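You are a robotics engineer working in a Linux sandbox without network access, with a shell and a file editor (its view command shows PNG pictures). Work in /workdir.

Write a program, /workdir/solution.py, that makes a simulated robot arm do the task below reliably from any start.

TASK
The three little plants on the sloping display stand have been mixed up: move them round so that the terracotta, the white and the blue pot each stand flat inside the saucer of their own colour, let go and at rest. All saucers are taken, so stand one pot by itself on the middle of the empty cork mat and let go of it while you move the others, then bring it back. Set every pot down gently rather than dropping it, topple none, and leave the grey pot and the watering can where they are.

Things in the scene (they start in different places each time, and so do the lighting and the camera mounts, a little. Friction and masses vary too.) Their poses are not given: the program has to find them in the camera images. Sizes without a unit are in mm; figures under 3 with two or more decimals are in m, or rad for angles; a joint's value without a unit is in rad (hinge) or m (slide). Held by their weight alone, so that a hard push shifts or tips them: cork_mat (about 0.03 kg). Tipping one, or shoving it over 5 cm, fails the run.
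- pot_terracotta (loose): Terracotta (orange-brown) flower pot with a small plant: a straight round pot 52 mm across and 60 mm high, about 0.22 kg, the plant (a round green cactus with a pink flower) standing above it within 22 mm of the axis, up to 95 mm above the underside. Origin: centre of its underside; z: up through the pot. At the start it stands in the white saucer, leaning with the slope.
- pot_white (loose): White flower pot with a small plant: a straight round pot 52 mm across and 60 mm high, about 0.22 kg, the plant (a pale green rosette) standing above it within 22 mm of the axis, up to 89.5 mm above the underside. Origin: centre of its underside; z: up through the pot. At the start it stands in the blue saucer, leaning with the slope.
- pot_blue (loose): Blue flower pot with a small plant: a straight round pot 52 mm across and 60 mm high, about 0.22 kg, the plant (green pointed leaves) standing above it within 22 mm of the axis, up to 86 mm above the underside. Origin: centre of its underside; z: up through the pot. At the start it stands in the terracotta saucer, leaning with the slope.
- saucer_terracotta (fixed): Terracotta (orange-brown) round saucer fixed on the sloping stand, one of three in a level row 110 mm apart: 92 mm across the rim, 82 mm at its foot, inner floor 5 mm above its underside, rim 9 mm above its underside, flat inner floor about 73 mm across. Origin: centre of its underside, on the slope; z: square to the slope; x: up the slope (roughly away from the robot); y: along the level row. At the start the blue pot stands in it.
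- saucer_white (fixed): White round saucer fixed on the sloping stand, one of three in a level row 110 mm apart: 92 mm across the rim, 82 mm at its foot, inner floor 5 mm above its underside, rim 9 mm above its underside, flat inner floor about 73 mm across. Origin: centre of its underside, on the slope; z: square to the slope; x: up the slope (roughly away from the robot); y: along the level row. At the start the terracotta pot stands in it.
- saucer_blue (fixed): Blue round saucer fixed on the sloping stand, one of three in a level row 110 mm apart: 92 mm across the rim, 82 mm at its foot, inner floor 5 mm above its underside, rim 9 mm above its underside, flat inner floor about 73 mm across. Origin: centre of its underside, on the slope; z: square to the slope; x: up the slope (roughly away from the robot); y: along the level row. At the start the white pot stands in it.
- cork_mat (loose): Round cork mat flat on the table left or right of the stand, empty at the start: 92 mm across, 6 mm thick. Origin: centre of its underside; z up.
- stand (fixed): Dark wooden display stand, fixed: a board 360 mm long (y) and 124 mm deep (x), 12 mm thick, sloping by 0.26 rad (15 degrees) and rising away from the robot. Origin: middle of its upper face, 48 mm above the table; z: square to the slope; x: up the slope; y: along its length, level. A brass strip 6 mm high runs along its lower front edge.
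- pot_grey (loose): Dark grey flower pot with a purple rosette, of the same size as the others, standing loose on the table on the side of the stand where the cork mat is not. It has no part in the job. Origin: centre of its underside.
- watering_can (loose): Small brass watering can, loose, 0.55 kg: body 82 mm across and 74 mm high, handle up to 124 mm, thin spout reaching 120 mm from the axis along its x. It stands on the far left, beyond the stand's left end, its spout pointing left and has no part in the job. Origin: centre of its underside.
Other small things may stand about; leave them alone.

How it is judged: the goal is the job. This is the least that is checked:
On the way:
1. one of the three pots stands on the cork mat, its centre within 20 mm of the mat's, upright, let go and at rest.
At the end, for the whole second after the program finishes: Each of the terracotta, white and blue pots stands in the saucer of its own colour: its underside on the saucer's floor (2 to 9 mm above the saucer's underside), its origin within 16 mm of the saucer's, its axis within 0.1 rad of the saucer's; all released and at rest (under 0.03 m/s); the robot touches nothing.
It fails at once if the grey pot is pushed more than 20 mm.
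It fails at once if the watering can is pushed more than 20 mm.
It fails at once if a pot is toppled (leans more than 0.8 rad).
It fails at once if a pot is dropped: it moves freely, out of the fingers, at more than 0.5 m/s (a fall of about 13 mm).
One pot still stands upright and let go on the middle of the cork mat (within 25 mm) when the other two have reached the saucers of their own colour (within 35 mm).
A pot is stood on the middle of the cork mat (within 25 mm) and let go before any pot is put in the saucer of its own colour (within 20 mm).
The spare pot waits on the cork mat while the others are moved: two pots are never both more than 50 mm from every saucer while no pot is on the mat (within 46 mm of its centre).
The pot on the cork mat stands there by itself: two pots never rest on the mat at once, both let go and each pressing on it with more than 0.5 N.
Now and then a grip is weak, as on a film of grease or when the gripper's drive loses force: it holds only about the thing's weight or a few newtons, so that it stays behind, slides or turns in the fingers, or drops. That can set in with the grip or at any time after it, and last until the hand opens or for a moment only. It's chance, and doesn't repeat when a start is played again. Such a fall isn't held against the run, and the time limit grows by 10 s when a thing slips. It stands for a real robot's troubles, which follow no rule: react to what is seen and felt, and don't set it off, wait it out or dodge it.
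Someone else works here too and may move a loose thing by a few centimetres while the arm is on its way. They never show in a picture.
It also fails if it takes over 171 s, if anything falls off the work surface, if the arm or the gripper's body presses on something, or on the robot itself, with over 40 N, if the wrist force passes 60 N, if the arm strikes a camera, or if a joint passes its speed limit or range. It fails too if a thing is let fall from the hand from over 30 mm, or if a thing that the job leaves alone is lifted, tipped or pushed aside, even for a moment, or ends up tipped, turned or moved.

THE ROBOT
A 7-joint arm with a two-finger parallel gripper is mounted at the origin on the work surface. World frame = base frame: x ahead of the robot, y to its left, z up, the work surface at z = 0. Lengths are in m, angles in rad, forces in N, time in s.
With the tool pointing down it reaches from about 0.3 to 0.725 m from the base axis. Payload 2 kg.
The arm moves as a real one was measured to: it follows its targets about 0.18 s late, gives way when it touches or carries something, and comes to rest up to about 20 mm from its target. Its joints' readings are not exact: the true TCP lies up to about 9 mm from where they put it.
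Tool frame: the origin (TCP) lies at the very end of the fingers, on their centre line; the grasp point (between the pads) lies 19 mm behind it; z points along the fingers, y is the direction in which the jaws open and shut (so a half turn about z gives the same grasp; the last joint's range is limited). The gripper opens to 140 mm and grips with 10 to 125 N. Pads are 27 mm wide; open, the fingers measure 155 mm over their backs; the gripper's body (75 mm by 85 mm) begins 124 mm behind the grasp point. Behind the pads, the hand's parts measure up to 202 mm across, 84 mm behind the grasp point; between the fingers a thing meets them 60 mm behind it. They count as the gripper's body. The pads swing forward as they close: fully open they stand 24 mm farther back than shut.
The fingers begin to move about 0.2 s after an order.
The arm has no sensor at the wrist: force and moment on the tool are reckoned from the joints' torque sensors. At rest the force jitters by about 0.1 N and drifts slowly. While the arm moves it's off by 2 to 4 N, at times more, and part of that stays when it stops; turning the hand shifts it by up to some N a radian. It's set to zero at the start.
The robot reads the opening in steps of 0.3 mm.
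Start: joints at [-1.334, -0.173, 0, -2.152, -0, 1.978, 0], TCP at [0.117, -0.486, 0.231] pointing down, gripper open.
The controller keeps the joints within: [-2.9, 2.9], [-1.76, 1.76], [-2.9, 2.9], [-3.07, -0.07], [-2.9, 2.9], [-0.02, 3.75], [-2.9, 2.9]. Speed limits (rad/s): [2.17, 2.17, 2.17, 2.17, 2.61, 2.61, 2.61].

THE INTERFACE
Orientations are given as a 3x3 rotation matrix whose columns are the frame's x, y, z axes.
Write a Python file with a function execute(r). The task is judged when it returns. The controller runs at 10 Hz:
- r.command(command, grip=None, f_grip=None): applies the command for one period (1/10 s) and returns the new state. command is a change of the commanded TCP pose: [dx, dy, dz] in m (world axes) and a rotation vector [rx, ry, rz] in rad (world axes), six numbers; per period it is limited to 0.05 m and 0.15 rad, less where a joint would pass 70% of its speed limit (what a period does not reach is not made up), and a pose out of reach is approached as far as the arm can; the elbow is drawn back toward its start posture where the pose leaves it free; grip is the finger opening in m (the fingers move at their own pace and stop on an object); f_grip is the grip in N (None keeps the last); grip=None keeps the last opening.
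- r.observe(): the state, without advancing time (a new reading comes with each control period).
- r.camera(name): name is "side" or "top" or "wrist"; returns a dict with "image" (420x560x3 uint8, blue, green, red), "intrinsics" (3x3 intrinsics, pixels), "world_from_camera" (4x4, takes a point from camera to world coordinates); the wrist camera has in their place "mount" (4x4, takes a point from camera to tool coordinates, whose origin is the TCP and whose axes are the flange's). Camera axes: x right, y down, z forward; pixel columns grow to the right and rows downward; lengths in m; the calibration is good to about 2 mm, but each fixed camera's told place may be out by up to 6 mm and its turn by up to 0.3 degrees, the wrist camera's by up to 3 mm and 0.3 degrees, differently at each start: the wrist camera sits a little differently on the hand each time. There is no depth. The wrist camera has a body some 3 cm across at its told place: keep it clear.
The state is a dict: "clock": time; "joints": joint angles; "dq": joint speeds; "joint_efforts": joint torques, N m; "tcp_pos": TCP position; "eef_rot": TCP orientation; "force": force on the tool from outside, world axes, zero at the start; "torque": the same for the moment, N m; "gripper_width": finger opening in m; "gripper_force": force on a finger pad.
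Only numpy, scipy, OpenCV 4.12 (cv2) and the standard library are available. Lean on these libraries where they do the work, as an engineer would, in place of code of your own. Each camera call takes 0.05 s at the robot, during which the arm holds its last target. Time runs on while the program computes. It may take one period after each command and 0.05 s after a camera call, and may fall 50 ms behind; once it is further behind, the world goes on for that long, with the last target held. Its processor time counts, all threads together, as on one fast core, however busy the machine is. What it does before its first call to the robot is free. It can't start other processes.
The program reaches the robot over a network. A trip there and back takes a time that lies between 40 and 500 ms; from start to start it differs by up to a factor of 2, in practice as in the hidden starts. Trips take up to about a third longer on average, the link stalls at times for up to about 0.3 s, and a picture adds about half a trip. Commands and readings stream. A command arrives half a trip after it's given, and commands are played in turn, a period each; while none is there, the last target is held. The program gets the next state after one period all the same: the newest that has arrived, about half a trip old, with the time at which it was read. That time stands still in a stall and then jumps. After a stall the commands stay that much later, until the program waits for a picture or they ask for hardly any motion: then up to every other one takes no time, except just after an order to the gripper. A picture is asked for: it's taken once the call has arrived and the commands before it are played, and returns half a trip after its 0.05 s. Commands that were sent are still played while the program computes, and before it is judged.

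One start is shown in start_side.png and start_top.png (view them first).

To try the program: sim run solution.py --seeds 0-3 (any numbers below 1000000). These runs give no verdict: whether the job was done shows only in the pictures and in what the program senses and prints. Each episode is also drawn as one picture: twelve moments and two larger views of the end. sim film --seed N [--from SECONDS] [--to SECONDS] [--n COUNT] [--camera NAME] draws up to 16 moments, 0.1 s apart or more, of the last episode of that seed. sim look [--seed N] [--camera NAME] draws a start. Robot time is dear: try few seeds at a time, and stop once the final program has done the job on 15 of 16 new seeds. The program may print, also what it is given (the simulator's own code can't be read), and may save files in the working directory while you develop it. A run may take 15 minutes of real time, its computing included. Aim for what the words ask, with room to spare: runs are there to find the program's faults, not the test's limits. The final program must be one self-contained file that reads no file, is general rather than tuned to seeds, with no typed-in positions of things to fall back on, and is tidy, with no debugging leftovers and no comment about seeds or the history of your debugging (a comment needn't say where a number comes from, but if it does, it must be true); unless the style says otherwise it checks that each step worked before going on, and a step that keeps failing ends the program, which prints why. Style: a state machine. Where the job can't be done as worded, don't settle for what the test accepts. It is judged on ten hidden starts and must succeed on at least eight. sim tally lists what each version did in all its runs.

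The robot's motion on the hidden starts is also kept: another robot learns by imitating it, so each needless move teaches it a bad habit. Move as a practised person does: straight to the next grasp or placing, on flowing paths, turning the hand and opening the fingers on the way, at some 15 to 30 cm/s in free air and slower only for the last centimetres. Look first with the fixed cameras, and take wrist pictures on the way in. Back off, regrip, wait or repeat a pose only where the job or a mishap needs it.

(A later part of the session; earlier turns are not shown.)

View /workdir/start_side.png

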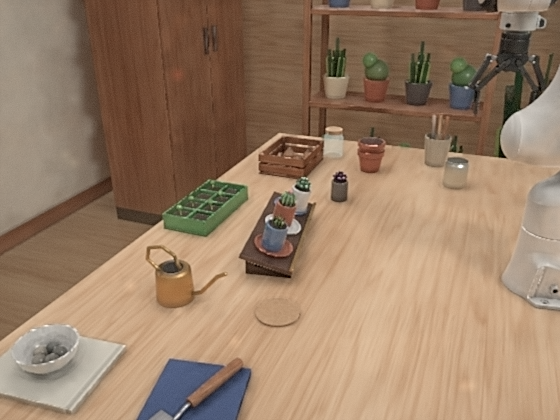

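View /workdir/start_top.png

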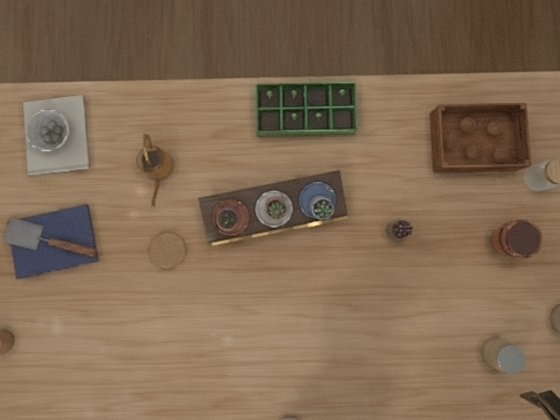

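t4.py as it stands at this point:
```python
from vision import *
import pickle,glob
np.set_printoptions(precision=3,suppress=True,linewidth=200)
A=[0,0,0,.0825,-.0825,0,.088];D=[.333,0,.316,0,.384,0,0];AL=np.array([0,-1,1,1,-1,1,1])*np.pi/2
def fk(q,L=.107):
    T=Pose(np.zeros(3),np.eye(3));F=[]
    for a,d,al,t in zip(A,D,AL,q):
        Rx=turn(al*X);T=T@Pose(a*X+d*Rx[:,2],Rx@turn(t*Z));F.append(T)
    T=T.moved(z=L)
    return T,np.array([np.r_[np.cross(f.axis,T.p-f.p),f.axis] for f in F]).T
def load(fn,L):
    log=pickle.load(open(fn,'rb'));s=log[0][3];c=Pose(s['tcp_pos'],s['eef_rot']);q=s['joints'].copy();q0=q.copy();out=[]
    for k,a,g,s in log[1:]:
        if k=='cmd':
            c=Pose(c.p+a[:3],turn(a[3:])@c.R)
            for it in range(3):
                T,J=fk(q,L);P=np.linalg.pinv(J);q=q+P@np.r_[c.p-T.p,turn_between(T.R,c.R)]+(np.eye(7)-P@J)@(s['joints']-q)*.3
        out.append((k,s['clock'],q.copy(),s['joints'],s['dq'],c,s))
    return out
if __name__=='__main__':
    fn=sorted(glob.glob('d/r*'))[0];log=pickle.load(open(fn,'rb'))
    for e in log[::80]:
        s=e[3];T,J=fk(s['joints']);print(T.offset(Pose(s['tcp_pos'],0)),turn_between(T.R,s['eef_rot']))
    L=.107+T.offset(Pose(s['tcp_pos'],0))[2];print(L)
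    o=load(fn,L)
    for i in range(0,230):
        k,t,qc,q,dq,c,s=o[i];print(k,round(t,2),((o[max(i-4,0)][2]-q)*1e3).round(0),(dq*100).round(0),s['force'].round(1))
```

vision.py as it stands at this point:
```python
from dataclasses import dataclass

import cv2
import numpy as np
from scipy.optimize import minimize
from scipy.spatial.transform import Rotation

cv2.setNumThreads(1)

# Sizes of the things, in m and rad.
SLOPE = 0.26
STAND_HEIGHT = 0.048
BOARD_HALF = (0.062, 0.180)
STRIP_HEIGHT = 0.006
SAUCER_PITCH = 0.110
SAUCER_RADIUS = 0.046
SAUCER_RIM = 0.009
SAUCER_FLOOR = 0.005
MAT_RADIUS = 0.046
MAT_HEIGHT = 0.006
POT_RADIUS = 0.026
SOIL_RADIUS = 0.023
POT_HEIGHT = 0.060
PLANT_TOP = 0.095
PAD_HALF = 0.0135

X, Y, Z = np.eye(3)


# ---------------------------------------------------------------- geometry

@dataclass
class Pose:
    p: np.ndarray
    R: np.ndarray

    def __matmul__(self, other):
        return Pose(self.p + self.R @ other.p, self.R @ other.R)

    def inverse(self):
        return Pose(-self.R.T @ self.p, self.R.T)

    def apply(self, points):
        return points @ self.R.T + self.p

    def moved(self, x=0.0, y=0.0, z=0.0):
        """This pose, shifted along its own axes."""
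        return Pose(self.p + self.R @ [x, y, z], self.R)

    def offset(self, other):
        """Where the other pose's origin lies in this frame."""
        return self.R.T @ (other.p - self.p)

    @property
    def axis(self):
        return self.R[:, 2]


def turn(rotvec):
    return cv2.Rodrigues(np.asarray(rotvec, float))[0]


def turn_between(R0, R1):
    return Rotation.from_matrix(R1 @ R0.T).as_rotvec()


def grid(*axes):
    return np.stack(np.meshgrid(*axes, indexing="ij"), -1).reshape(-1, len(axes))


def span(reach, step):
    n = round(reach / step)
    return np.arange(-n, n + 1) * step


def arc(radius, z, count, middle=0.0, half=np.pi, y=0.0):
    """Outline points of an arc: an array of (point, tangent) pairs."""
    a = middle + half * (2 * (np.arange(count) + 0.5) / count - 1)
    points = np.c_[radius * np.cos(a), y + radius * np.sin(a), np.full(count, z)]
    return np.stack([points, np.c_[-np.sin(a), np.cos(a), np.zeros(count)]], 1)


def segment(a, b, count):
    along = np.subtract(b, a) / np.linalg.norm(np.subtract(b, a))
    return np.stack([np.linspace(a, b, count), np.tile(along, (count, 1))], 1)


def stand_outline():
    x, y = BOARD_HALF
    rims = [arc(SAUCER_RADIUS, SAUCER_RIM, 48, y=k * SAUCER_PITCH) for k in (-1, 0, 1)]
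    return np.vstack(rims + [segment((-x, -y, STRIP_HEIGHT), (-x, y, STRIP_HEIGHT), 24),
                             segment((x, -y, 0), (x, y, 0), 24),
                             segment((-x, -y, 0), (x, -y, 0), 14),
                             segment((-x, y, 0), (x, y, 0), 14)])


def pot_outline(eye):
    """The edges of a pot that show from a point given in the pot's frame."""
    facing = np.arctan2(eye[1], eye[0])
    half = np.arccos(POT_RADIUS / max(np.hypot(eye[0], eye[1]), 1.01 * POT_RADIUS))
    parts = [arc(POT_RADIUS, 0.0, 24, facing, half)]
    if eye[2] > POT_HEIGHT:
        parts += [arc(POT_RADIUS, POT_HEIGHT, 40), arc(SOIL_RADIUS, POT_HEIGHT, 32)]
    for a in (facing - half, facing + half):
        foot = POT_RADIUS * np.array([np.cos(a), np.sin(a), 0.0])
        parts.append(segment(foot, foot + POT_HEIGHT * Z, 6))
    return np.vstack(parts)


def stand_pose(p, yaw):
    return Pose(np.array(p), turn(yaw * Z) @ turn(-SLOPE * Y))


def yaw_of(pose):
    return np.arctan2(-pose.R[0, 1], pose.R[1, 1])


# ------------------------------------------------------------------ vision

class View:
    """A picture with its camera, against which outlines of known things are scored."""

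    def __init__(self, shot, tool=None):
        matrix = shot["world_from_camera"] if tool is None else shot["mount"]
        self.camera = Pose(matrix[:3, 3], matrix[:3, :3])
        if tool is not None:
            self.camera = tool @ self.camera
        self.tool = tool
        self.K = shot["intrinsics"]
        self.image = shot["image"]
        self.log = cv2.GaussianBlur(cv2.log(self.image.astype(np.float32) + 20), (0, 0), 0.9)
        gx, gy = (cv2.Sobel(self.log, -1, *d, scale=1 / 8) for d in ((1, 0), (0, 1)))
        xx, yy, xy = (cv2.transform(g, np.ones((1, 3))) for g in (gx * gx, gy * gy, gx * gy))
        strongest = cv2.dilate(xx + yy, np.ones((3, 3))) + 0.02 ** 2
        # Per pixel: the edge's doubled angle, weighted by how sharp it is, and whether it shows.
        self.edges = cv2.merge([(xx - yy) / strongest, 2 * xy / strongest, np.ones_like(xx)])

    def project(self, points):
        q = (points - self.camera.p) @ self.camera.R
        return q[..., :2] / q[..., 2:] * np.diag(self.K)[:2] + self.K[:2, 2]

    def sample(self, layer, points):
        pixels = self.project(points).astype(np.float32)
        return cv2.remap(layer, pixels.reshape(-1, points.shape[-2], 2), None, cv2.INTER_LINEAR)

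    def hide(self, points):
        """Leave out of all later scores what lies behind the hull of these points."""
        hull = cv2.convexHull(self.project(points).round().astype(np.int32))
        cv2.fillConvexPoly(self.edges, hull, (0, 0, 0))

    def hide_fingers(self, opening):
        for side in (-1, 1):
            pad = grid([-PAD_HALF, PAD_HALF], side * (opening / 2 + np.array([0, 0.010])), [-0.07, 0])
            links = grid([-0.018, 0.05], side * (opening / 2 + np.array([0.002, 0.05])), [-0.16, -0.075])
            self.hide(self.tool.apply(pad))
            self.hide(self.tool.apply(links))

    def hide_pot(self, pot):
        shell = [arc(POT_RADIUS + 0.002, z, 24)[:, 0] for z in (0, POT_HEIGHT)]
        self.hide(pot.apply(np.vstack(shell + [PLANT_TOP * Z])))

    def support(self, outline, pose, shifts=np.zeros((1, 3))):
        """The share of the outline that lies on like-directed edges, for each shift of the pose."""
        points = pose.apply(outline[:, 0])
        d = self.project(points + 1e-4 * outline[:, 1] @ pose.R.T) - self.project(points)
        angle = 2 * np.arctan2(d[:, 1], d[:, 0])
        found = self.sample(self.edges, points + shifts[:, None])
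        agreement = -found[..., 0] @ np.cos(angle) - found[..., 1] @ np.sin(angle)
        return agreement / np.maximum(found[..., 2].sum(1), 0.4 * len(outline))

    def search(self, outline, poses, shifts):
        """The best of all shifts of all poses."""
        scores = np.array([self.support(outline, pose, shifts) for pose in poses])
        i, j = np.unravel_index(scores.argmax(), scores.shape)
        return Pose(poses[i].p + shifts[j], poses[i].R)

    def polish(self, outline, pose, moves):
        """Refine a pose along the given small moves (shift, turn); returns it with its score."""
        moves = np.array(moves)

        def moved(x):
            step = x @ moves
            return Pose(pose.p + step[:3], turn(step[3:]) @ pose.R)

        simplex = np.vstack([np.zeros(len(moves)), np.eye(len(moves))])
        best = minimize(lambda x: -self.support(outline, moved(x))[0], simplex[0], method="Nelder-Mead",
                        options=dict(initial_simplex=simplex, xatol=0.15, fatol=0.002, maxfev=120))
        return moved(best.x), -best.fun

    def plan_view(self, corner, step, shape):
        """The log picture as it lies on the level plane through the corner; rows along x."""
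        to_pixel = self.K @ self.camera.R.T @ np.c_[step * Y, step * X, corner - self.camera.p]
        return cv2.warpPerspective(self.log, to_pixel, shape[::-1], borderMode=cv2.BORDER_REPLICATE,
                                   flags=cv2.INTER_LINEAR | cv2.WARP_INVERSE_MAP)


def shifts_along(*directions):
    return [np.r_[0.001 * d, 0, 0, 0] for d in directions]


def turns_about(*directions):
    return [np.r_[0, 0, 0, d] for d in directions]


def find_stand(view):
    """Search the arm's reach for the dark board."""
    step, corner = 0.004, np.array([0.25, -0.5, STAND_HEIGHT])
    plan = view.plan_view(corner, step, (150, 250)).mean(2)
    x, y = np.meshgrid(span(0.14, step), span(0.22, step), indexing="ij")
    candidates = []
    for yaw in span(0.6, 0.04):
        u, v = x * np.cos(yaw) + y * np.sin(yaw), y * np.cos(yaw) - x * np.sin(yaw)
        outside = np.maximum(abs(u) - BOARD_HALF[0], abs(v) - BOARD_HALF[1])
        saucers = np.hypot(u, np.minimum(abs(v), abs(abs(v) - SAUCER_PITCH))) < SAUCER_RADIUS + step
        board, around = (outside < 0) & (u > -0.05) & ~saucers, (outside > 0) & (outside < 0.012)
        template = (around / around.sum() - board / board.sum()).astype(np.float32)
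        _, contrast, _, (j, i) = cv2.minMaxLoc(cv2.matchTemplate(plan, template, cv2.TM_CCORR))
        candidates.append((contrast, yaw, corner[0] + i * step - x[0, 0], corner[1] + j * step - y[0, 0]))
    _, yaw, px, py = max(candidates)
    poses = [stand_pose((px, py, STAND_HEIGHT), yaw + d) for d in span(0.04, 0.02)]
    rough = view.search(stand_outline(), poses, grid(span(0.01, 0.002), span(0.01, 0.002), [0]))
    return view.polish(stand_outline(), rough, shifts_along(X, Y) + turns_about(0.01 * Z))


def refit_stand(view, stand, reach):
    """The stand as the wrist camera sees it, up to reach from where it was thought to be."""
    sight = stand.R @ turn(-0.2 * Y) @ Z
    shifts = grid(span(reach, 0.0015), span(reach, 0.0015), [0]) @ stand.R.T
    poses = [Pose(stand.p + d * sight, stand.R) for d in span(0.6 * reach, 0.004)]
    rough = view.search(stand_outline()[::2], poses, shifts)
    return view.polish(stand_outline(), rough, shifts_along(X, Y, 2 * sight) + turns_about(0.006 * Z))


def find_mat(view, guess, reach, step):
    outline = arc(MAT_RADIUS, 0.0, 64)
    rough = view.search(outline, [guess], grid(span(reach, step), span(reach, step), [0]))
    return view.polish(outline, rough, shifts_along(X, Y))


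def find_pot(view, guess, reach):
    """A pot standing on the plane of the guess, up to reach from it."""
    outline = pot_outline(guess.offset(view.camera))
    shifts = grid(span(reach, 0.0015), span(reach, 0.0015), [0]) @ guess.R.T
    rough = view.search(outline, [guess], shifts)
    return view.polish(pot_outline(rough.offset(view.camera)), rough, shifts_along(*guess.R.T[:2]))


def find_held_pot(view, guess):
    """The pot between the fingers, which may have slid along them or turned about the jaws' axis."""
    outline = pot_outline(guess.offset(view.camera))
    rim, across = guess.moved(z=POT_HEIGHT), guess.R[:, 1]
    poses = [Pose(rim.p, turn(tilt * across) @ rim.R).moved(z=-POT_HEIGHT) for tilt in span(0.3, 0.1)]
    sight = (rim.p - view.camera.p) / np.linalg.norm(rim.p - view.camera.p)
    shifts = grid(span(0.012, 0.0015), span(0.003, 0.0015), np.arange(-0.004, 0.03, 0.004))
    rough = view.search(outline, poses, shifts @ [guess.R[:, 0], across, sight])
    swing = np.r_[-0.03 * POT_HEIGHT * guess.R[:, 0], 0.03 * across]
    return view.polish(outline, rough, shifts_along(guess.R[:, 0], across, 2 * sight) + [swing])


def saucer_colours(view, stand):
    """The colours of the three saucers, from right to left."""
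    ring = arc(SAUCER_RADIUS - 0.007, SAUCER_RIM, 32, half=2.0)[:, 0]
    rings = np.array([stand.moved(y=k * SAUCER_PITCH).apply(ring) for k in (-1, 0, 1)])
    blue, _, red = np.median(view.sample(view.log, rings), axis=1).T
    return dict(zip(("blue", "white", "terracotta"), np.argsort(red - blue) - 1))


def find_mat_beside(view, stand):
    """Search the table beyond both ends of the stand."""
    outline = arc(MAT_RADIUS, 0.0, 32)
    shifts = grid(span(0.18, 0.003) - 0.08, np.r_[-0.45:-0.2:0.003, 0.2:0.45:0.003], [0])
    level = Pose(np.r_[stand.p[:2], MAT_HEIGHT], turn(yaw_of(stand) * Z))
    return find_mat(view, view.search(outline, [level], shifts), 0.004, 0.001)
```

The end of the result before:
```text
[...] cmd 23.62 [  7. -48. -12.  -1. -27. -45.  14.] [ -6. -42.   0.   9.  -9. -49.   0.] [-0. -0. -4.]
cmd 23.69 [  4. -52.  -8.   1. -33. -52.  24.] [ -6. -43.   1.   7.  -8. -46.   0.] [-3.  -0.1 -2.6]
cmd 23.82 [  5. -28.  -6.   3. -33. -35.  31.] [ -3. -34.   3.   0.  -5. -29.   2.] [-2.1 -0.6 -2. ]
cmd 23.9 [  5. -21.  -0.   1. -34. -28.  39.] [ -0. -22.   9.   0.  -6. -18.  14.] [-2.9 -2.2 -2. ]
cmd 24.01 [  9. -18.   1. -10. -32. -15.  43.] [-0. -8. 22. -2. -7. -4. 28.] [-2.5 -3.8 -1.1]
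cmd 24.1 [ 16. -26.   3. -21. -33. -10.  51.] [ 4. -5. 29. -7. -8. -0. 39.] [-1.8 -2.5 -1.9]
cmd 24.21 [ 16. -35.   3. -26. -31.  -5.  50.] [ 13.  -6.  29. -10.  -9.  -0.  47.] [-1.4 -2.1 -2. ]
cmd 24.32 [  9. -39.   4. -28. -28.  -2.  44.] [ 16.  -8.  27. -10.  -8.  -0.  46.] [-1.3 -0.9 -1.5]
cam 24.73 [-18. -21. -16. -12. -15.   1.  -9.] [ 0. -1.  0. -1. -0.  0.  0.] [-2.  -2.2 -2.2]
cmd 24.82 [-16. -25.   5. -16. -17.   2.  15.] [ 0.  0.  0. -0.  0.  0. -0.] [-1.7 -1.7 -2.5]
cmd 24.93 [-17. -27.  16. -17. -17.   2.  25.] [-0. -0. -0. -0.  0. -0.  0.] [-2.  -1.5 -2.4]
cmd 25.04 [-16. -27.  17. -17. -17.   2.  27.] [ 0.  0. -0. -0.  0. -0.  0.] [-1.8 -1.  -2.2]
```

```bash
cd /workdir; cat > t5.py <<'E'
from t4 import *
from scipy.optimize import least_squares
L=.350866
for fn in sorted(glob.glob('d/r*')):
    o=load(fn,L);n=len(o)
    t=np.array([e[1] for e in o]);qc=np.array([e[2] for e in o]);q=np.array([e[3] for e in o]);dq=np.array([e[4] for e in o])
    ok=np.array([all(e[0]=='cmd' for e in o[max(0,i-8):i+2]) for i in range(n)])
    # command issue times: regular within a stretch
    tc=t.copy();i=0
    while i<n:
        j=i+1
        while j<n and o[j][0]=='cmd':j+=1
        k=np.arange(j-i)*.1;tc[i:j]=k+np.median(t[i:j]-k);i=j
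    ok&=abs(t-tc)<.04
    ddq=np.gradient(dq,axis=0)/.1
    Js=np.array([fk(x,L)[1] for x in q]);best=None
    for dl in np.arange(0,.5,.05):
        e=np.array([np.interp(t-dl,tc,qc[:,j]) for j in range(7)]).T-q
        m=ok&(abs(dq[:,[1,3,5]])>.015).all(1)
        W=np.diag([1,1,1,.2,.2,.2]);ec=np.einsum('ab,nbj,nj->na',W,Js,e)[m]
        cols=np.concatenate([(W@Js)*f[:,None,:] for f in (dq,np.tanh(dq/.005),ddq)],2)[m].reshape(-1,21)
        r=least_squares(lambda x:cols@x-ec.ravel(),np.zeros(21),loss='soft_l1',f_scale=.001)
        if abs(dl-.2)<.01:best=(r.cost,dl,r.x,np.median(abs(r.fun)))
    print(fn,best[1],best[3]);print(best[2].reshape(3,7))
E
OMP_NUM_THREADS=1 python3 t5.py
```

```text
d/r1799220029083.pkl 0.2 0.001609016824806974
[[0.217 0.227 0.21  0.252 0.168 0.239 0.218]
 [0.005 0.008 0.005 0.008 0.018 0.018 0.025]
 [0.027 0.031 0.027 0.039 0.028 0.031 0.022]]
d/r1799220034526.pkl 0.2 0.0017465489115034082
[[ 0.198  0.256  0.181  0.254  0.212  0.254  0.197]
 [ 0.003 -0.003  0.002  0.003  0.011  0.006  0.02 ]
 [ 0.026  0.03   0.02   0.035  0.021  0.029  0.019]]
d/r1799220036223.pkl 0.2 0.0017424097693247353
[[0.178 0.239 0.202 0.242 0.182 0.223 0.194]
 [0.005 0.002 0.003 0.004 0.013 0.015 0.02 ]
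 [0.023 0.032 0.027 0.038 0.021 0.032 0.025]]
d/r1799220040081.pkl 0.2 0.0019243062378378655
[[0.319 0.278 0.237 0.296 0.279 0.292 0.289]
 [0.001 0.006 0.006 0.007 0.019 0.016 0.027]
 [0.048 0.04  0.044 0.045 0.033 0.039 0.036]]
```

```bash
cd /workdir; cat > t6.py <<'E'
from t4 import *
import sys
np.set_printoptions(precision=0,suppress=True,linewidth=220)
for fn in sys.argv[1:]:
    o=load(fn,.350866);print(fn)
    cams=[i for i,e in enumerate(o) if e[0]=='cam'][1:9]
    for n,i in enumerate(cams):
        R=o[i+14][5].R
        E=np.array([R.T@(o[j][6]['tcp_pos']-o[max(i,j-4)][5].p) for j in range(i,i+22)])*1e3
        print(n,'x',E[:,0],'y',E[::3,1],'z',E[::3,2])
E
OMP_NUM_THREADS=1 python3 t6.py d/r*
```

```text
d/r1799220029083.pkl
0 x [ -9.  -9.  -9.  -9.  -8.  -9. -10. -10. -11. -10.  -9.  -9. -10. -10. -10. -10. -10.  -9.  -8.  -8.  -7.  -7.] y [-5. -5. -6. -6. -5. -6. -5. -4.] z [ 1.  1. -1. -7. -3. -0.  1.  0.]
1 x [-2. -2. -2. -2. -2.  0.  3.  5.  6.  5.  2.  1. -1. -1. -2. -2. -3. -3. -3. -4. -4. -4.] y [-7. -7. -3. -1. -5. -6. -7. -7.] z [8. 8. 9. 5. 2. 7. 4. 2.]
2 x [ -2.  -2.  -2.  -1.  -1.  -1.  -1.  -2.  -2.  -3.  -3.  -4.  -4.  -5.  -7.  -9. -10. -11. -10.  -9.  -8.  -8.] y [-3. -2. -2.  0.  1.  2.  1.  1.] z [ 3.  3.  2. -7. -7. -0.  1.  0.]
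3 x [-15. -15. -14. -13. -13. -15. -14. -13. -12. -11. -12. -14. -15. -15. -15. -15. -15. -15. -15. -15. -15. -15.] y [-2. -2. -3. -3. -3. -3. -4. -4.] z [ 9.  8.  5. -0.  5.  4.  1. -3.]
4 x [  3.   3.   2.   2.   2.   4.   3.   5.   4.   2.  -1.  -3.  -3.  -4.  -5.  -7. -10. -11. -10.  -9.  -8.  -7.] y [-3. -3. -1.  1.  2.  1.  0. -0.] z [ 6.  6.  7.  0. -8. -2.  1.  0.]
5 x [ -9.  -8.  -9.  -9.  -8. -10.  -9.  -9. -11. -13. -14. -15. -15. -15. -14. -14. -14. -14. -14. -13. -12. -12.] y [-1. -2. -1.  2.  2.  1.  2.  1.] z [ 4.  5.  3. -0.  2.  3.  2. -3.]
6 x [-4. -4. -3. -3. -4. -3. -3. -2. -2. -3. -4. -4. -4. -4. -4. -4. -4. -4. -3. -3. -2. -2.] y [ 1. -0. -0.  1.  1.  1.  1. -0.] z [ 4.  4.  3. -6. -4.  1.  2.  2.]
7 x [-12. -11. -11. -11. -11. -11. -12. -12. -12. -13. -13. -14. -15. -16. -16. -16. -15. -16. -16. -16. -15. -14.] y [-0. -1. -2. -2. -2. -2. -2. -2.] z [ 9.  9.  6. -0.  4.  4.  3. -0.]
d/r1799220034526.pkl
0 x [ -9.  -9.  -9.  -9.  -9.  -9. -10. -10. -10. -10. -10. -10. -11. -11. -12. -12. -11. -11. -10.  -9.  -8.  -8.] y [3. 3. 5. 5. 5. 4. 4. 3.] z [ 1.  1. -0. -2. -1.  1.  2.  1.]
1 x [-0. -1. -1. -1. -1.  1.  2.  2.  2.  1.  1.  0. -0. -1. -1. -1. -0. -0. -0. -1. -1. -1.] y [7. 7. 4. 4. 5. 6. 5. 5.] z [8. 8. 6. 2. 3. 8. 4. 3.]
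2 x [  0.   0.   0.   0.   1.   1.   1.   0.  -1.  -2.  -3.  -3.  -4.  -6.  -8. -10. -11. -11.  -9.  -9.  -8.  -8.] y [4. 3. 3. 2. 1. 1. 1. 1.] z [ 6.  6.  6. -2. -3.  1.  1.  0.]
3 x [-14. -13. -12. -12. -12. -13. -14. -13. -12. -11. -13. -14. -15. -15. -14. -14. -14. -14. -14. -13. -13. -13.] y [4. 2. 4. 3. 4. 4. 4. 4.] z [ 8.  7.  4.  1.  6.  4.  3. -1.]
4 x [  2.   2.   2.   2.   1.   2.   3.   9.  15.   2.  -1.  -2.   0.   3.   0.  -4.  -7.  -9. -10.  -9.  -9.  -8.] y [4. 4. 3. 2. 2. 2. 3. 3.] z [  6.   6.   8.   3. -23. -15.   2.   2.]
5 x [ -5.  -5.  -5.  -5.  -5.  -6.  -5.  -4.  -5.  -7.  -8.  -9. -10. -10. -10.  -9.  -9.  -9. -10.  -9.  -9.  -9.] y [4. 4. 2. 1. 1. 1. 1. 1.] z [12. 12.  9.  2.  5.  4.  3. -1.]
6 x [-3. -2. -2. -2. -3. -2. -2. -2. -4. -4. -3. -2. -1. -1. -1. -0.  0.  1.  1.  2.  2.  2.] y [2. 2. 3. 7. 4. 3. 3. 3.] z [ 4.  4.  4. -0. -4.  3.  3.  3.]
7 x [ -9.  -9.  -9.  -9.  -9. -10. -10. -10. -10. -10. -11. -11. -12. -13. -14. -14. -14. -14. -15. -15. -15. -15.] y [ 1.  0. -0.  0.  0.  0.  0. -0.] z [ 8.  8.  5. -5.  2.  3.  1.  2.]
d/r1799220036223.pkl
0 x [ -9.  -9.  -9.  -9.  -9. -10.  -9.  -7.  -4.  -3.  -3.  -3.  -4.  -4.  -5.  -5.  -6.  -5.  -5.  -5.  -4.  -5.] y [4. 4. 4. 2. 3. 2. 1. 1.] z [ 1.  1.  0. -1. -0.  2.  2.  2.]
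1 x [-1. -1. -1. -1. -1.  0.  0.  0. -0. -0. -0. -1. -2. -2. -2. -2. -1. -1. -1. -1. -1. -1.] y [7. 7. 6. 6. 5. 5. 4. 4.] z [7. 7. 5. 4. 8. 8. 4. 2.]
2 x [ -0.  -0.  -0.  -0.   0.   0.   0.   0.  -2.  -3.  -4.  -4.  -4.  -5.  -7.  -9. -11. -12. -11. -10.  -9.  -8.] y [-2. -2. -3. -3. -3. -2. -2. -2.] z [ 6.  6.  7. -0. -9. -2.  2.  0.]
3 x [-12. -11. -11. -11. -11. -12. -12. -13. -15. -16. -16. -16. -16. -16. -15. -15. -15. -14. -14. -13. -13. -12.] y [-1. -1.  0.  3.  4.  4.  4.  4.] z [ 7.  7.  7.  5.  6.  5.  1. -4.]
4 x [  0.   0.   0.   0.  -0.   1.   1.   1.  -0.  -2.  -3.  -3.  -4.  -5.  -8. -10. -11. -10.  -9.  -9.  -8.  -8.] y [ 4.  4.  3.  1. -0. -0.  0.  1.] z [ 6.  6.  7. -1. -2.  2.  1.  0.]
5 x [-10. -10. -11. -11. -10. -11. -11. -13. -15. -16. -17. -17. -17. -16. -16. -16. -16. -15. -15. -15. -15. -15.] y [-2. -2. -2. -1. -0.  0.  1.  1.] z [ 6.  6.  6.  4.  5.  5.  2. -3.]
6 x [ 1.  1.  1.  1. -0.  0.  1. -1. -3. -3. -1.  0.  1.  1.  1.  1.  1.  1.  1.  1.  2.  1.] y [5. 5. 5. 9. 5. 4. 3. 3.] z [5. 4. 5. 2. 2. 4. 3. 3.]
7 x [-10. -10. -10. -10.  -8.  -9.  -8.  -9. -10. -10. -11. -12. -13. -13. -14. -14. -14. -14. -14. -14. -13. -13.] y [2. 2. 1. 1. 1. 1. 1. 0.] z [ 8.  7.  5.  2.  5.  4.  3. -1.]
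d/r1799220040081.pkl
0 x [-10. -10. -10. -10. -10. -12. -13. -14. -14. -13. -12. -12. -12. -12. -12. -12. -12. -11. -10. -10.  -9.  -8.] y [ 0.  0. -2. -3.  1.  0. -1. -1.] z [  1.   1.  -2. -12. -15.  -6.   2.  -0.]
1 x [-7. -7. -7. -7. -7. -5. -4. -4. -4. -4. -3. -3. -4. -4. -5. -5. -5. -5. -4. -5. -5. -5.] y [-1. -1. -2. -2. -2. -2. -1. -0.] z [  7.   7.   3. -14. -10.   6.   4.   2.]
2 x [-7. -7. -7. -7. -7. -7. -4. -1.  2.  1. -1. -3. -3. -2. -2. -4. -5. -6. -6. -6. -6. -5.] y [-1. -2. -2.  0. -2. -1. -2. -1.] z [  0.   0.  -2. -14. -16.  -6.   2.   1.]
3 x [-10.  -9.  -9.  -9.  -9. -11. -11. -10.  -9.  -8.  -9. -10. -11. -12. -13. -13. -13. -13. -14. -14. -14. -13.] y [-1. -2. -1. -1. -1. -1. -1. -1.] z [ 7.  7.  4. -7. -0.  2. -0. -1.]
4 x [ -5.  -5.  -5.  -5.  -5.  -4.  -4.  -4.  -5.  -8.  -9.  -9. -10. -10. -12. -12. -12. -12. -11. -10. -10.  -8.] y [ 2.  2.  2. -2. -2. -2. -1. -1.] z [  2.   2.   0. -12. -17.  -6.   2.   0.]
5 x [-11. -10. -10. -10. -10. -11. -11. -11. -11. -13. -14. -15. -16. -16. -16. -16. -15. -15. -15. -14. -14. -13.] y [ 2.  2.  2. -3. -4. -5. -4. -4.] z [ 7.  7.  5. -2.  2.  4.  2. -3.]
6 x [-4. -3. -3. -3. -3. -2. -2. -3. -4. -5. -6. -5. -4. -4. -4. -4. -4. -3. -3. -3. -2. -2.] y [-1. -1. -1. -1. -1. -2. -2. -2.] z [  4.   4.   2. -10. -16.  -7.   2.   2.]
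7 x [-11. -10. -10. -10. -10. -11. -11. -11. -12. -13. -13. -13. -14. -15. -16. -16. -15. -15. -15. -15. -15. -15.] y [-0.  0. -0. -1. -2. -2. -2. -2.] z [ 8.  8.  6. -4. -0.  3.  2. -3.]
```

```bash
cd /workdir; python3 - <<'E'
s=open('vision.py').read()
def rep(a,b):
    global s
    assert a in s,a
    s=s.replace(a,b)
def block(start,end,new):
    global s
    i=s.index(start);j=s.index(end,i) if end else len(s);s=s[:i]+new+s[j:]
rep("POT_RADIUS = 0.026\nSOIL_RADIUS = 0.023\n","POT_RADIUS = 0.0248     # of the wall, as the wrist camera sees it\nSOIL_RADIUS = 0.0216\n")
block("def arc(","def stand_outline",'''# An outline is an array with a row per edge point: position (3), tangent (3), and 1 where
# the side to the tangent's left, seen from above, is known to be the darker one.

def arc(radius, z, count, middle=0.0, half=np.pi, y=0.0, dark_inside=False):
    a = middle + half * (2 * (np.arange(count) + 0.5) / count - 1)
    c, s, ones = np.cos(a), np.sin(a), np.ones(count)
    return np.c_[radius * c, y + radius * s, z * ones, -s, c, 0 * ones, dark_inside * ones]


def segment(a, b, count):
    along = np.subtract(b, a) / np.linalg.norm(np.subtract(b, a))
    return np.c_[np.linspace(a, b, count), np.tile(along, (count, 1)), np.zeros(count)]


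''')
block("    parts = [arc(POT_RADIUS, 0.0, 24","    for a in (facing",'''    parts = [arc(POT_RADIUS, 0.0, 20, facing, half), arc(POT_RADIUS, POT_HEIGHT, 28),
             arc(SOIL_RADIUS, POT_HEIGHT, 48, dark_inside=True)]
''')
rep("POT_HEIGHT * Z, 6))","POT_HEIGHT * Z, 4))")
block("        # Per pixel:","    def project",'''        # Per pixel: the edge's doubled angle and whether it shows; the way the picture brightens.
        self.edges = cv2.merge([(xx - yy) / strongest, 2 * xy / strongest, np.ones_like(xx)])
        self.slopes = cv2.merge([cv2.transform(g, np.ones((1, 3))) / np.sqrt(3 * strongest) for g in (gx, gy)])

''')
rep("        cv2.fillConvexPoly(self.edges, hull, (0, 0, 0))\n","        for layer in (self.edges, self.slopes):\n            cv2.fillConvexPoly(layer, hull, (0, 0, 0))\n")
rep("[arc(POT_RADIUS + 0.002, z, 24)[:, 0]","[arc(POT_RADIUS + 0.002, z, 24)[:, :3]")
rep("half=2.0)[:, 0]","half=2.0)[:, :3]")
block("        points = pose.apply(outline[:, 0])","    def search",'''        points, signed = pose.apply(outline[:, :3]), outline[:, 6] > 0
        d = self.project(points + 1e-4 * outline[:, 3:6] @ pose.R.T) - self.project(points)
        angle = np.arctan2(d[:, 1], d[:, 0])
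        found = self.sample(self.edges, points + shifts[:, None])
        agreement = -found[..., 0] @ (np.cos(2 * angle) * ~signed) - found[..., 1] @ (np.sin(2 * angle) * ~signed)
        if signed.any():
            slopes = self.sample(self.slopes, points[signed] + shifts[:, None])
            agreement += slopes[..., 1] @ np.cos(angle[signed]) - slopes[..., 0] @ np.sin(angle[signed])
        return agreement / np.maximum(found[..., 2].sum(1), 0.4 * len(outline))

''')
block("def refit_stand","def find_mat(",'''def refit_stand(view, stand, reach, depth):
    """The stand as the wrist camera sees it, up to reach across and depth along the line of sight."""
    sight = view.camera.axis
    shifts = grid(span(reach, 0.0018), span(reach, 0.0018), [0]) @ stand.R.T
    poses = [Pose(stand.p + d * sight, stand.R) for d in span(depth, 0.004)]
    rough = view.search(stand_outline()[::2], poses, shifts)
    moves = shifts_along(*stand.R.T[:2]) + turns_about(0.006 * Z)
    return view.polish(stand_outline(), rough, moves + (shifts_along(2 * sight) if depth else []))


''')
open('vision.py','w').write(s)
E
cat > t7.py <<'E'
from vision import *
import pickle,glob
np.set_printoptions(precision=1,suppress=True,linewidth=200)
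for fn in sorted(glob.glob('d/r*')):
    C=[e for e in pickle.load(open(fn,'rb')) if e[0]=='cam']
    st,_=find_stand(View(C[0][2]));mat,_=find_mat_beside(View(C[0][2]),st);print(fn)
    for i in range(1,10):
        _,_,c,s=C[i];v=View(c,Pose(s['tcp_pos'],s['eef_rot']));v.hide_fingers(s['gripper_width'])
        if i in(1,3,5,9):
            st,q=refit_stand(v,st,.027,.012);o=''
            for k in(-1,0,1):
                g=st.moved(0,k*.11,.005)
                if abs(v.tool.offset(g)[1])>.14:continue
                p,q=find_pot(v,g,.025);o+=f'{k} {g.offset(p)[:2]*1e3} {np.linalg.norm(g.offset(p))*1e3:.1f} q={q:.2f} | '
            print(i,o)
        if i%2==0:
            g=v.tool@Pose(Z*.029,np.diag([1.,-1,-1]))
            p,q=find_pot(v,g,.012);p2,q2=find_held_pot(v,g)
            print('    held',g.offset(p)*1e3,round(q,2),g.offset(p2)*1e3,round(turn_between(g.R,p2.R)@g.R[:,1],2),round(q2,2))
E
OMP_NUM_THREADS=1 python3 t7.py
```

```text
d/r1799220029083.pkl
1 -1 [ 5.7 -2.5] 6.3 q=0.53 | 0 [-15.    4.7] 15.7 q=0.54 | 
    held [-4.3 -0.1  0. ] 0.58 [-3.7 -0.1  1.2] -0.02 0.61
3 0 [-15.    3.5] 15.4 q=0.53 | 1 [-2.5 -5.3] 5.8 q=0.54 | 
    held [ 1.8 -0.1  0. ] 0.57 [ 2.3 -0.2 -1.4] 0.0 0.58
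5 -1 [-1.9  0.3] 1.9 q=0.47 | 0 [-15.2   5.3] 16.1 q=0.43 | 1 [  4.5 -19.4] 19.9 q=0.15 | 
    held [ 9.7 -0.2 -0. ] 0.51 [ 9.8 -0.3  1.1] -0.01 0.51
    held [-1.2 -0.2 -0. ] 0.55 [-0.2 -0.2 -2.5] -0.0 0.62
9 -1 [-1.9  0.1] 1.9 q=0.47 | 0 [-18.3   0.6] 18.3 q=0.56 | 1 [-15.5   1.3] 15.6 q=0.56 | 
d/r1799220034526.pkl
1 0 [-14.4   1.3] 14.5 q=0.55 | 1 [-7.4  5. ] 9.0 q=0.40 | 
    held [-3.2  0.5  0. ] 0.33 [8.6 0.4 1.4] -0.2 0.6
3 -1 [-1.  -5.4] 5.5 q=0.55 | 0 [-14.9   2.6] 15.1 q=0.54 | 
    held [ 3.3  0.5 -0. ] 0.55 [ -6.    0.4 -13.8] 0.2 0.42
5 -1 [-19.3   8. ] 20.9 q=0.15 | 0 [-18.1   1.4] 18.1 q=0.44 | 1 [-2.1 -3. ] 3.7 q=0.45 | 
    held [11.4  0.6 -0. ] 0.51 [10.5  0.3  3.1] -0.0 0.5
    held [-8.5  0.3  0. ] 0.54 [ 4.5  0.4 -2.3] -0.2 0.65
9 -1 [-15.   -3.9] 15.5 q=0.55 | 0 [-18.3  -2.8] 18.5 q=0.51 | 1 [-1.8 -2.8] 3.4 q=0.46 | 
d/r1799220036223.pkl
1 0 [-2.1  0.5] 2.2 q=0.51 | 1 [-14.8   3.5] 15.3 q=0.48 | 
    held [ 1.   0.2 -0. ] 0.47 [0.4 0.3 3.3] -0.0 0.52
3 -1 [-1.7 -5.2] 5.5 q=0.56 | 0 [-1.1  1.4] 1.7 q=0.53 | 1 [-16.6  -4.7] 17.3 q=0.17 | 
    held [ 3.2  0.3 -0. ] 0.55 [ 7.1  0.3 -0.5] -0.06 0.63
5 -1 [-1.5 -4.1] 4.4 q=0.59 | 0 [-21.2  -9.4] 23.2 q=0.21 | 
    held [ 5.   0.4 -0. ] 0.41 [15.9  0.3  7.6] -0.2 0.52
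    held [-5.7  0.3  0. ] 0.46 [12.8  0.2 -1.3] -0.29 0.5
9 -1 [-15.2  -0.1] 15.2 q=0.59 | 0 [-0.4 -2.8] 2.8 q=0.48 | 1 [-15.1  -0.7] 15.1 q=0.46 | 
d/r1799220040081.pkl
1 0 [-4.8  1.1] 4.9 q=0.46 | 1 [-18.9  -0.4] 18.9 q=0.36 | 
    held [-5.9 -2.4 -0. ] 0.51 [-5.8 -2.4  0.7] -0.01 0.53
3 -1 [-17.6   5.2] 18.4 q=0.40 | 0 [-5.1 -1.9] 5.4 q=0.43 | 
    held [ 1.6 -2.1  0. ] 0.47 [ 3.9 -2.3  0.4] -0.04 0.53
5 -1 [-11.9  23.9] 26.7 q=0.16 | 0 [-5.9  0.1] 5.9 q=0.40 | 1 [-13.9  -4.4] 14.6 q=0.50 | 
    held [-3.2 -2.4  0. ] 0.63 [-3.2 -2.5  1.8] -0.01 0.67
    held [-7.1 -2.8  0. ] 0.45 [ 5.9 -2.8  2. ] -0.21 0.49
9 -1 [-13.6  -7.6] 15.6 q=0.40 | 0 [ 1.5 -5.9] 6.1 q=0.34 | 1 [-13.7  -5. ] 14.5 q=0.50 |
```

```bash
cd /workdir; cat > t8.py <<'E'
from vision import *
import pickle,glob
out=[]
for fn in sorted(glob.glob('d/r*'))[:3]:
    C=[e for e in pickle.load(open(fn,'rb')) if e[0]=='cam'];row=[]
    for i in (2,4,6,8):
        _,_,c,s=C[i];v=View(c,Pose(s['tcp_pos'],s['eef_rot']));v.hide_fingers(s['gripper_width'])
        g=v.tool@Pose(Z*.029,np.diag([1.,-1,-1]))
        p,q=find_pot(v,g,.012);p2,q2=find_held_pot(v,g)
        im=cv2.resize((c['image']*(.6+.4*v.edges[...,2:])).astype(np.uint8),None,fx=3.2,fy=3.2,interpolation=cv2.INTER_CUBIC)
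        for P,col in((p,(0,255,255)),(p2,(0,0,255))):
            for u in v.project(P.apply(pot_outline(g.offset(v.camera))[:,:3])):cv2.circle(im,tuple(np.round(u*3.2+1.1).astype(int)),2,col,-1)
        row.append(im[540:1100,640:1150])
    out.append(np.hstack(row))
cv2.imwrite('d/m.png',np.vstack(out))
E
OMP_NUM_THREADS=1 python3 t8.py
```

View /workdir/d/m.png

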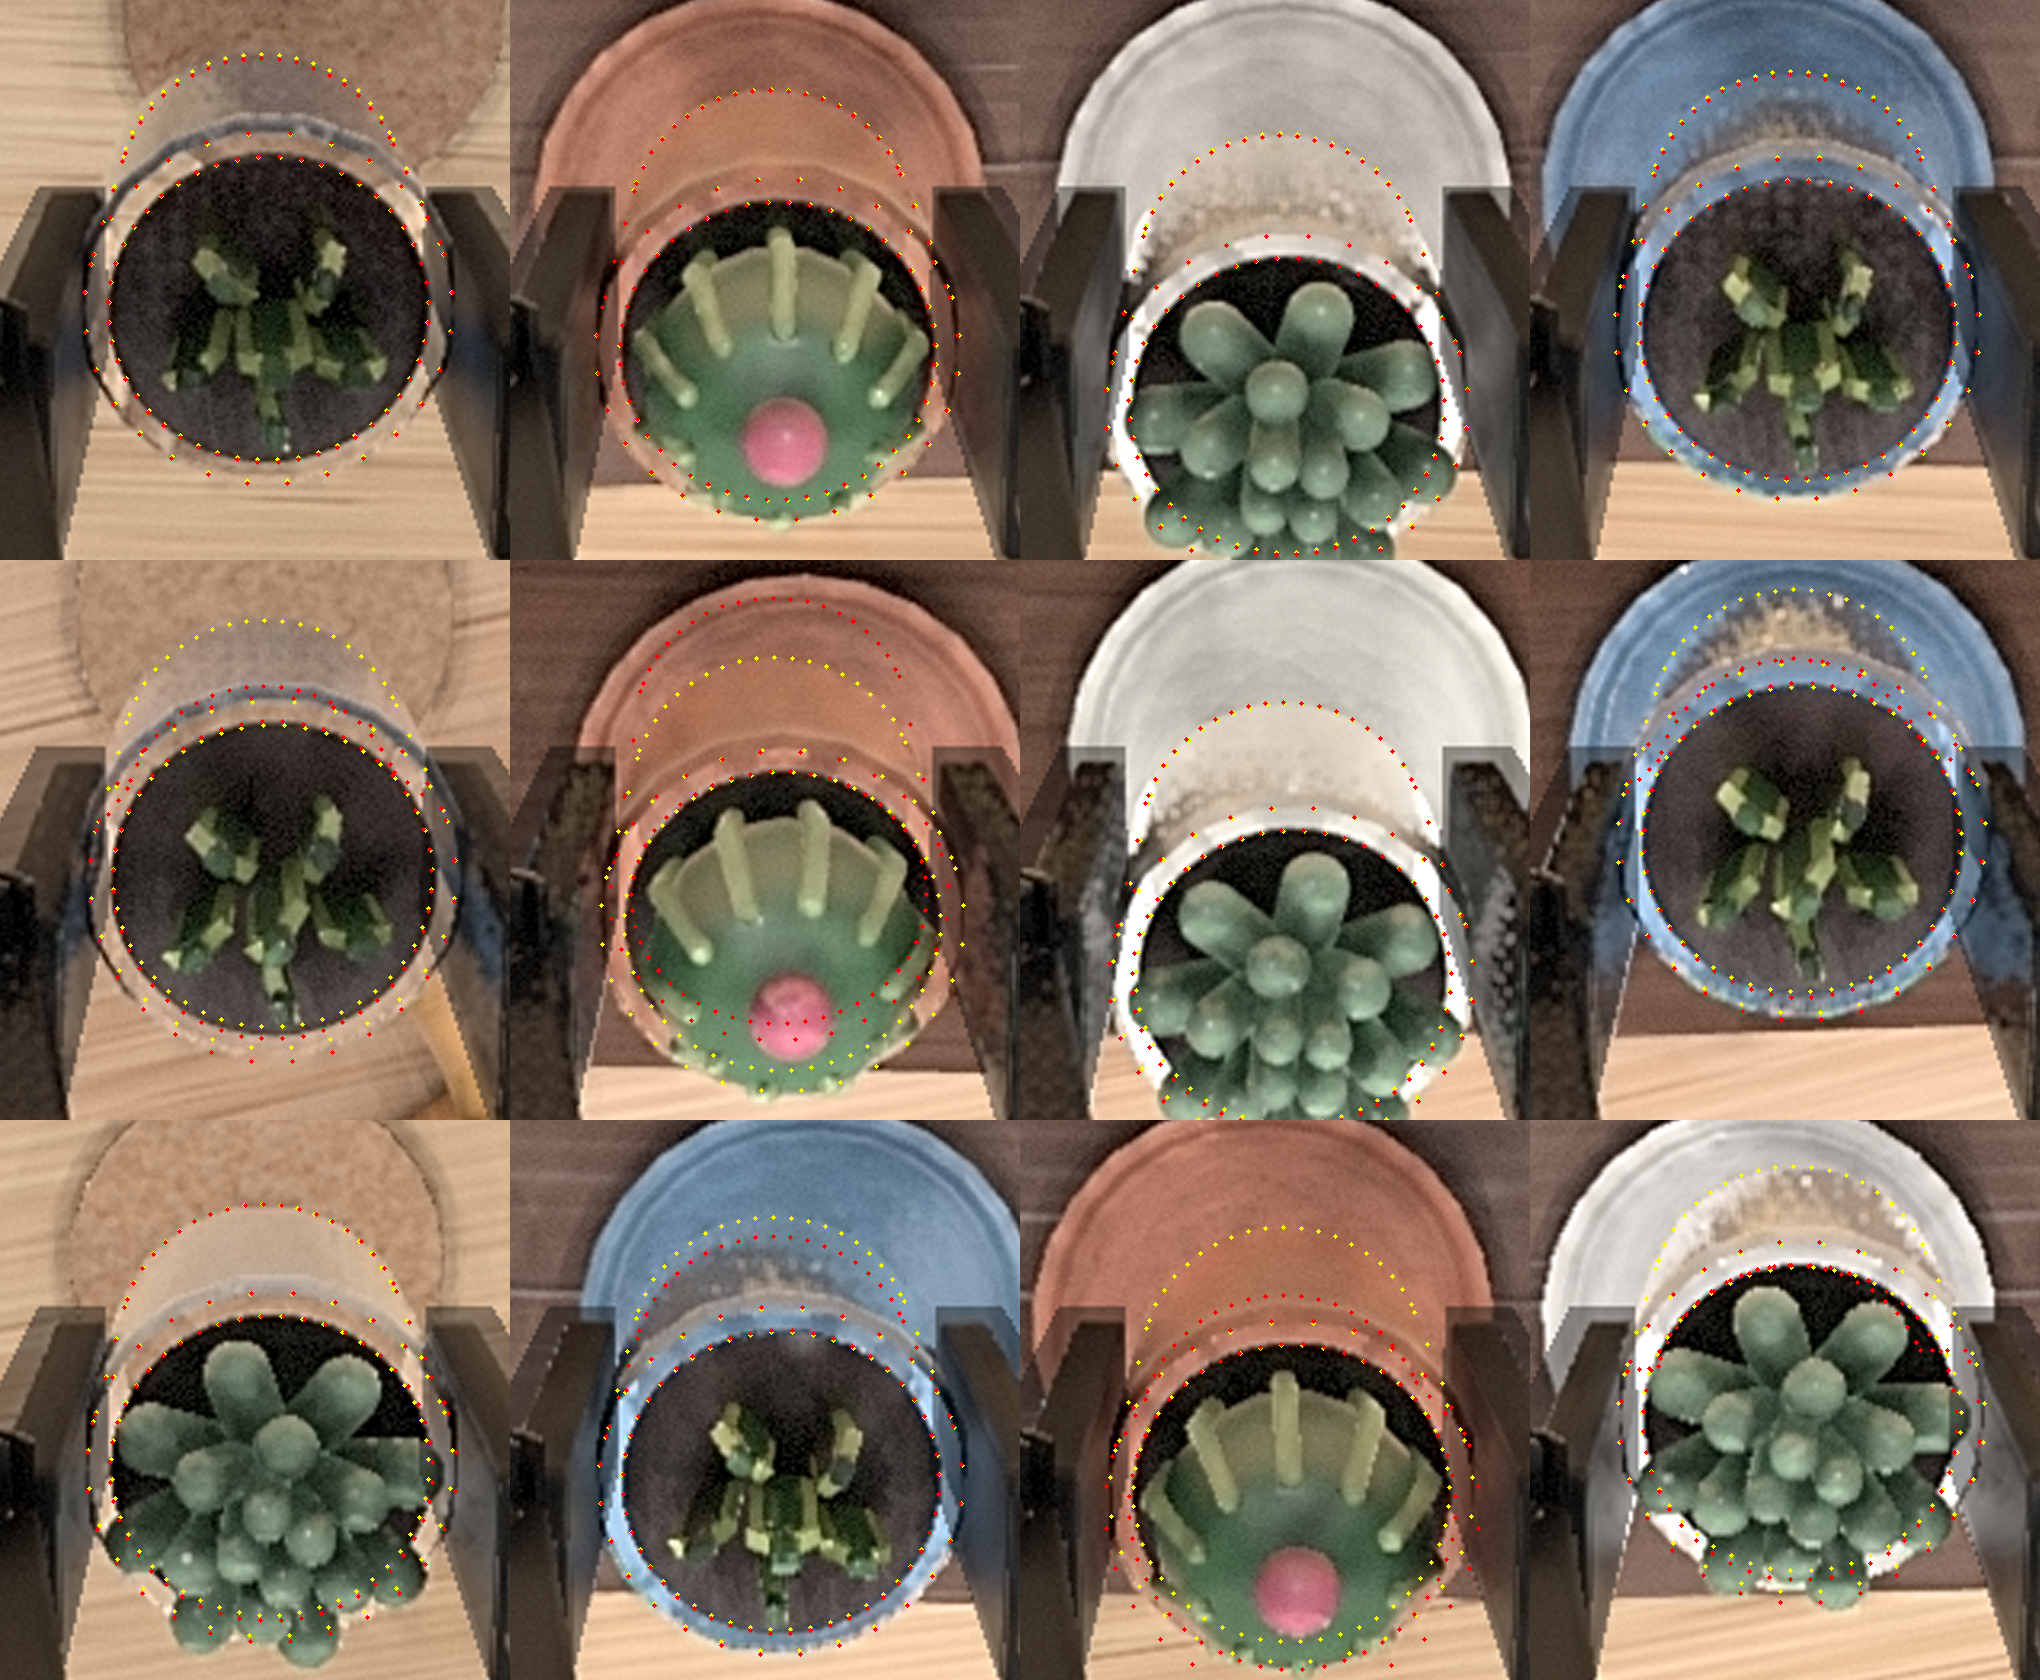

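```bash
cd /workdir; python3 - <<'E'
s=open('vision.py').read()
def rep(a,b):
    global s
    assert a in s,a
    s=s.replace(a,b)
def block(start,end,new):
    global s
    i=s.index(start);j=s.index(end,i) if end else len(s);s=s[:i]+new+s[j:]
rep("POT_RADIUS = 0.0248     # of the wall, as the wrist camera sees it\nSOIL_RADIUS = 0.0216\n","POT_RADIUS = 0.026      # at the lip\nLIP_HEIGHT = 0.056\nWALL_RADIUS = 0.0248\nSOIL_RADIUS = 0.0218\n")
block("    parts = [arc(POT_RADIUS, 0.0, 20","    return np.vstack(parts)",'''    parts = [arc(WALL_RADIUS, 0.0, 20, facing, half), arc(POT_RADIUS, LIP_HEIGHT, 16, facing, half),
             arc(WALL_RADIUS, POT_HEIGHT, 28), arc(SOIL_RADIUS, POT_HEIGHT, 44, dark_inside=True)]
    for a in (facing - half, facing + half):
        foot = WALL_RADIUS * np.array([np.cos(a), np.sin(a), 0.0])
        parts.append(segment(foot, foot + 0.8 * LIP_HEIGHT * Z, 4))
''')
block("def find_held_pot","def saucer_colours",'''def find_held_pot(view, guess):
    """The pot between the fingers, which may have slid along them."""
    outline = pot_outline(guess.offset(view.camera))
    along, across = guess.R.T[:2]
    sight = (guess.p - view.camera.p) / np.linalg.norm(guess.p - view.camera.p)
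    shifts = grid(span(0.018, 0.001), span(0.004, 0.001), np.arange(-0.004, 0.034, 0.003))
    rough = view.search(outline, [guess], shifts @ [along, across, sight])
    return view.polish(outline, rough, shifts_along(along, across, 2 * sight))


''')
open('vision.py','w').write(s)
E
OMP_NUM_THREADS=1 python3 t7.py
```

```text
d/r1799220029083.pkl
1 -1 [ 5.5 -2.6] 6.1 q=0.45 | 0 [-15.    4.7] 15.8 q=0.52 | 
    held [-4.2 -0.   0. ] 0.6 [-4.3 -0.1  0.2] 0.0 0.6
3 0 [-15.3   3.6] 15.7 q=0.53 | 1 [-2.6 -5. ] 5.7 q=0.52 | 
    held [ 2.1 -0.1  0. ] 0.53 [ 2.5 -0.2 -1.9] 0.0 0.56
5 -1 [-1.9  0.4] 1.9 q=0.43 | 0 [-18.   4.] 18.5 q=0.47 | 1 [ -5.9 -23.6] 24.3 q=0.16 | 
    held [ 9.8 -0.4 -0. ] 0.45 [10.2 -0.2 -1.2] 0.0 0.46
    held [-1.3 -0.   0. ] 0.49 [-0.3 -0.2 -3. ] 0.0 0.58
9 -1 [-1.9  0.3] 1.9 q=0.41 | 0 [-18.1   0.5] 18.1 q=0.51 | 1 [-15.5   1.3] 15.6 q=0.53 | 
d/r1799220034526.pkl
1 0 [-14.5   1.3] 14.6 q=0.53 | 1 [-7.   4.8] 8.4 q=0.38 | 
    held [-3.2  0.5 -0. ] 0.45 [-4.2  0.6  4.3] 0.0 0.59
3 -1 [-1.  -5.3] 5.4 q=0.53 | 0 [-15.    2.5] 15.2 q=0.51 | 
    held [ 3.6  0.5 -0. ] 0.53 [ 4.   0.6 -1.4] 0.0 0.54
5 -1 [-22.9  14.6] 27.2 q=0.16 | 0 [-17.4   1.1] 17.4 q=0.42 | 1 [-2.  -3.1] 3.8 q=0.40 | 
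    held [11.4  0.7 -0. ] 0.49 [11.5  0.7 -0.5] 0.0 0.48
    held [-8.3  0.3  0. ] 0.5 [-8.9  0.7  2. ] 0.0 0.53
9 -1 [-15.2  -4.1] 15.7 q=0.49 | 0 [-17.6  -2.8] 17.8 q=0.50 | 1 [-1.8 -2.9] 3.4 q=0.37 | 
d/r1799220036223.pkl
1 0 [-3.9  3.1] 5.0 q=0.39 | 1 [-14.9   3.3] 15.3 q=0.46 | 
    held [ 1.3  0.2 -0. ] 0.48 [0.7 0.3 2.4] 0.0 0.5
3 -1 [-1.8 -5.3] 5.6 q=0.53 | 0 [-1.2  1.3] 1.8 q=0.44 | 1 [-16.9  -5. ] 17.6 q=0.16 | 
    held [3.2 0.3 0. ] 0.55 [2.5 0.3 1.7] 0.0 0.57
5 -1 [-1.5 -4.1] 4.3 q=0.54 | 0 [-22.2 -12. ] 25.3 q=0.19 | 
    held [ 5.2  0.5 -0. ] 0.44 [4.8 0.3 1.4] 0.0 0.45
    held [-5.7  0.4  0. ] 0.44 [-4.5  0.2 -4.9] 0.0 0.46
9 -1 [-15.5  -0.2] 15.5 q=0.51 | 0 [-0.3 -2.8] 2.8 q=0.43 | 1 [-15.3  -0.7] 15.3 q=0.40 | 
d/r1799220040081.pkl
1 0 [-2.6 -1.7] 3.1 q=0.45 | 1 [-1.4 -2.4] 2.8 q=0.39 | 
    held [-5.7 -2.5 -0. ] 0.51 [-5.8 -2.5  0.3] 0.0 0.51
3 -1 [-15.    4.8] 15.7 q=0.39 | 0 [-4.8 -1.7] 5.1 q=0.37 | 
    held [ 1.7 -2.2  0. ] 0.47 [ 1.4 -2.2  0.9] 0.0 0.49
5 -1 [-19.1   6.5] 20.2 q=0.15 | 0 [-5.7  0.2] 5.7 q=0.41 | 1 [-14.1  -4.3] 14.7 q=0.50 | 
    held [-3.2 -2.4  0. ] 0.59 [-3.2 -2.4 -0.1] 0.0 0.58
    held [-7. -3. -0.] 0.41 [-6.1 -2.6 -3.1] 0.0 0.46
9 -1 [-13.9  -7.5] 15.8 q=0.36 | 0 [ 1.3 -6.1] 6.3 q=0.37 | 1 [-14.1  -4.8] 14.8 q=0.47 |
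```

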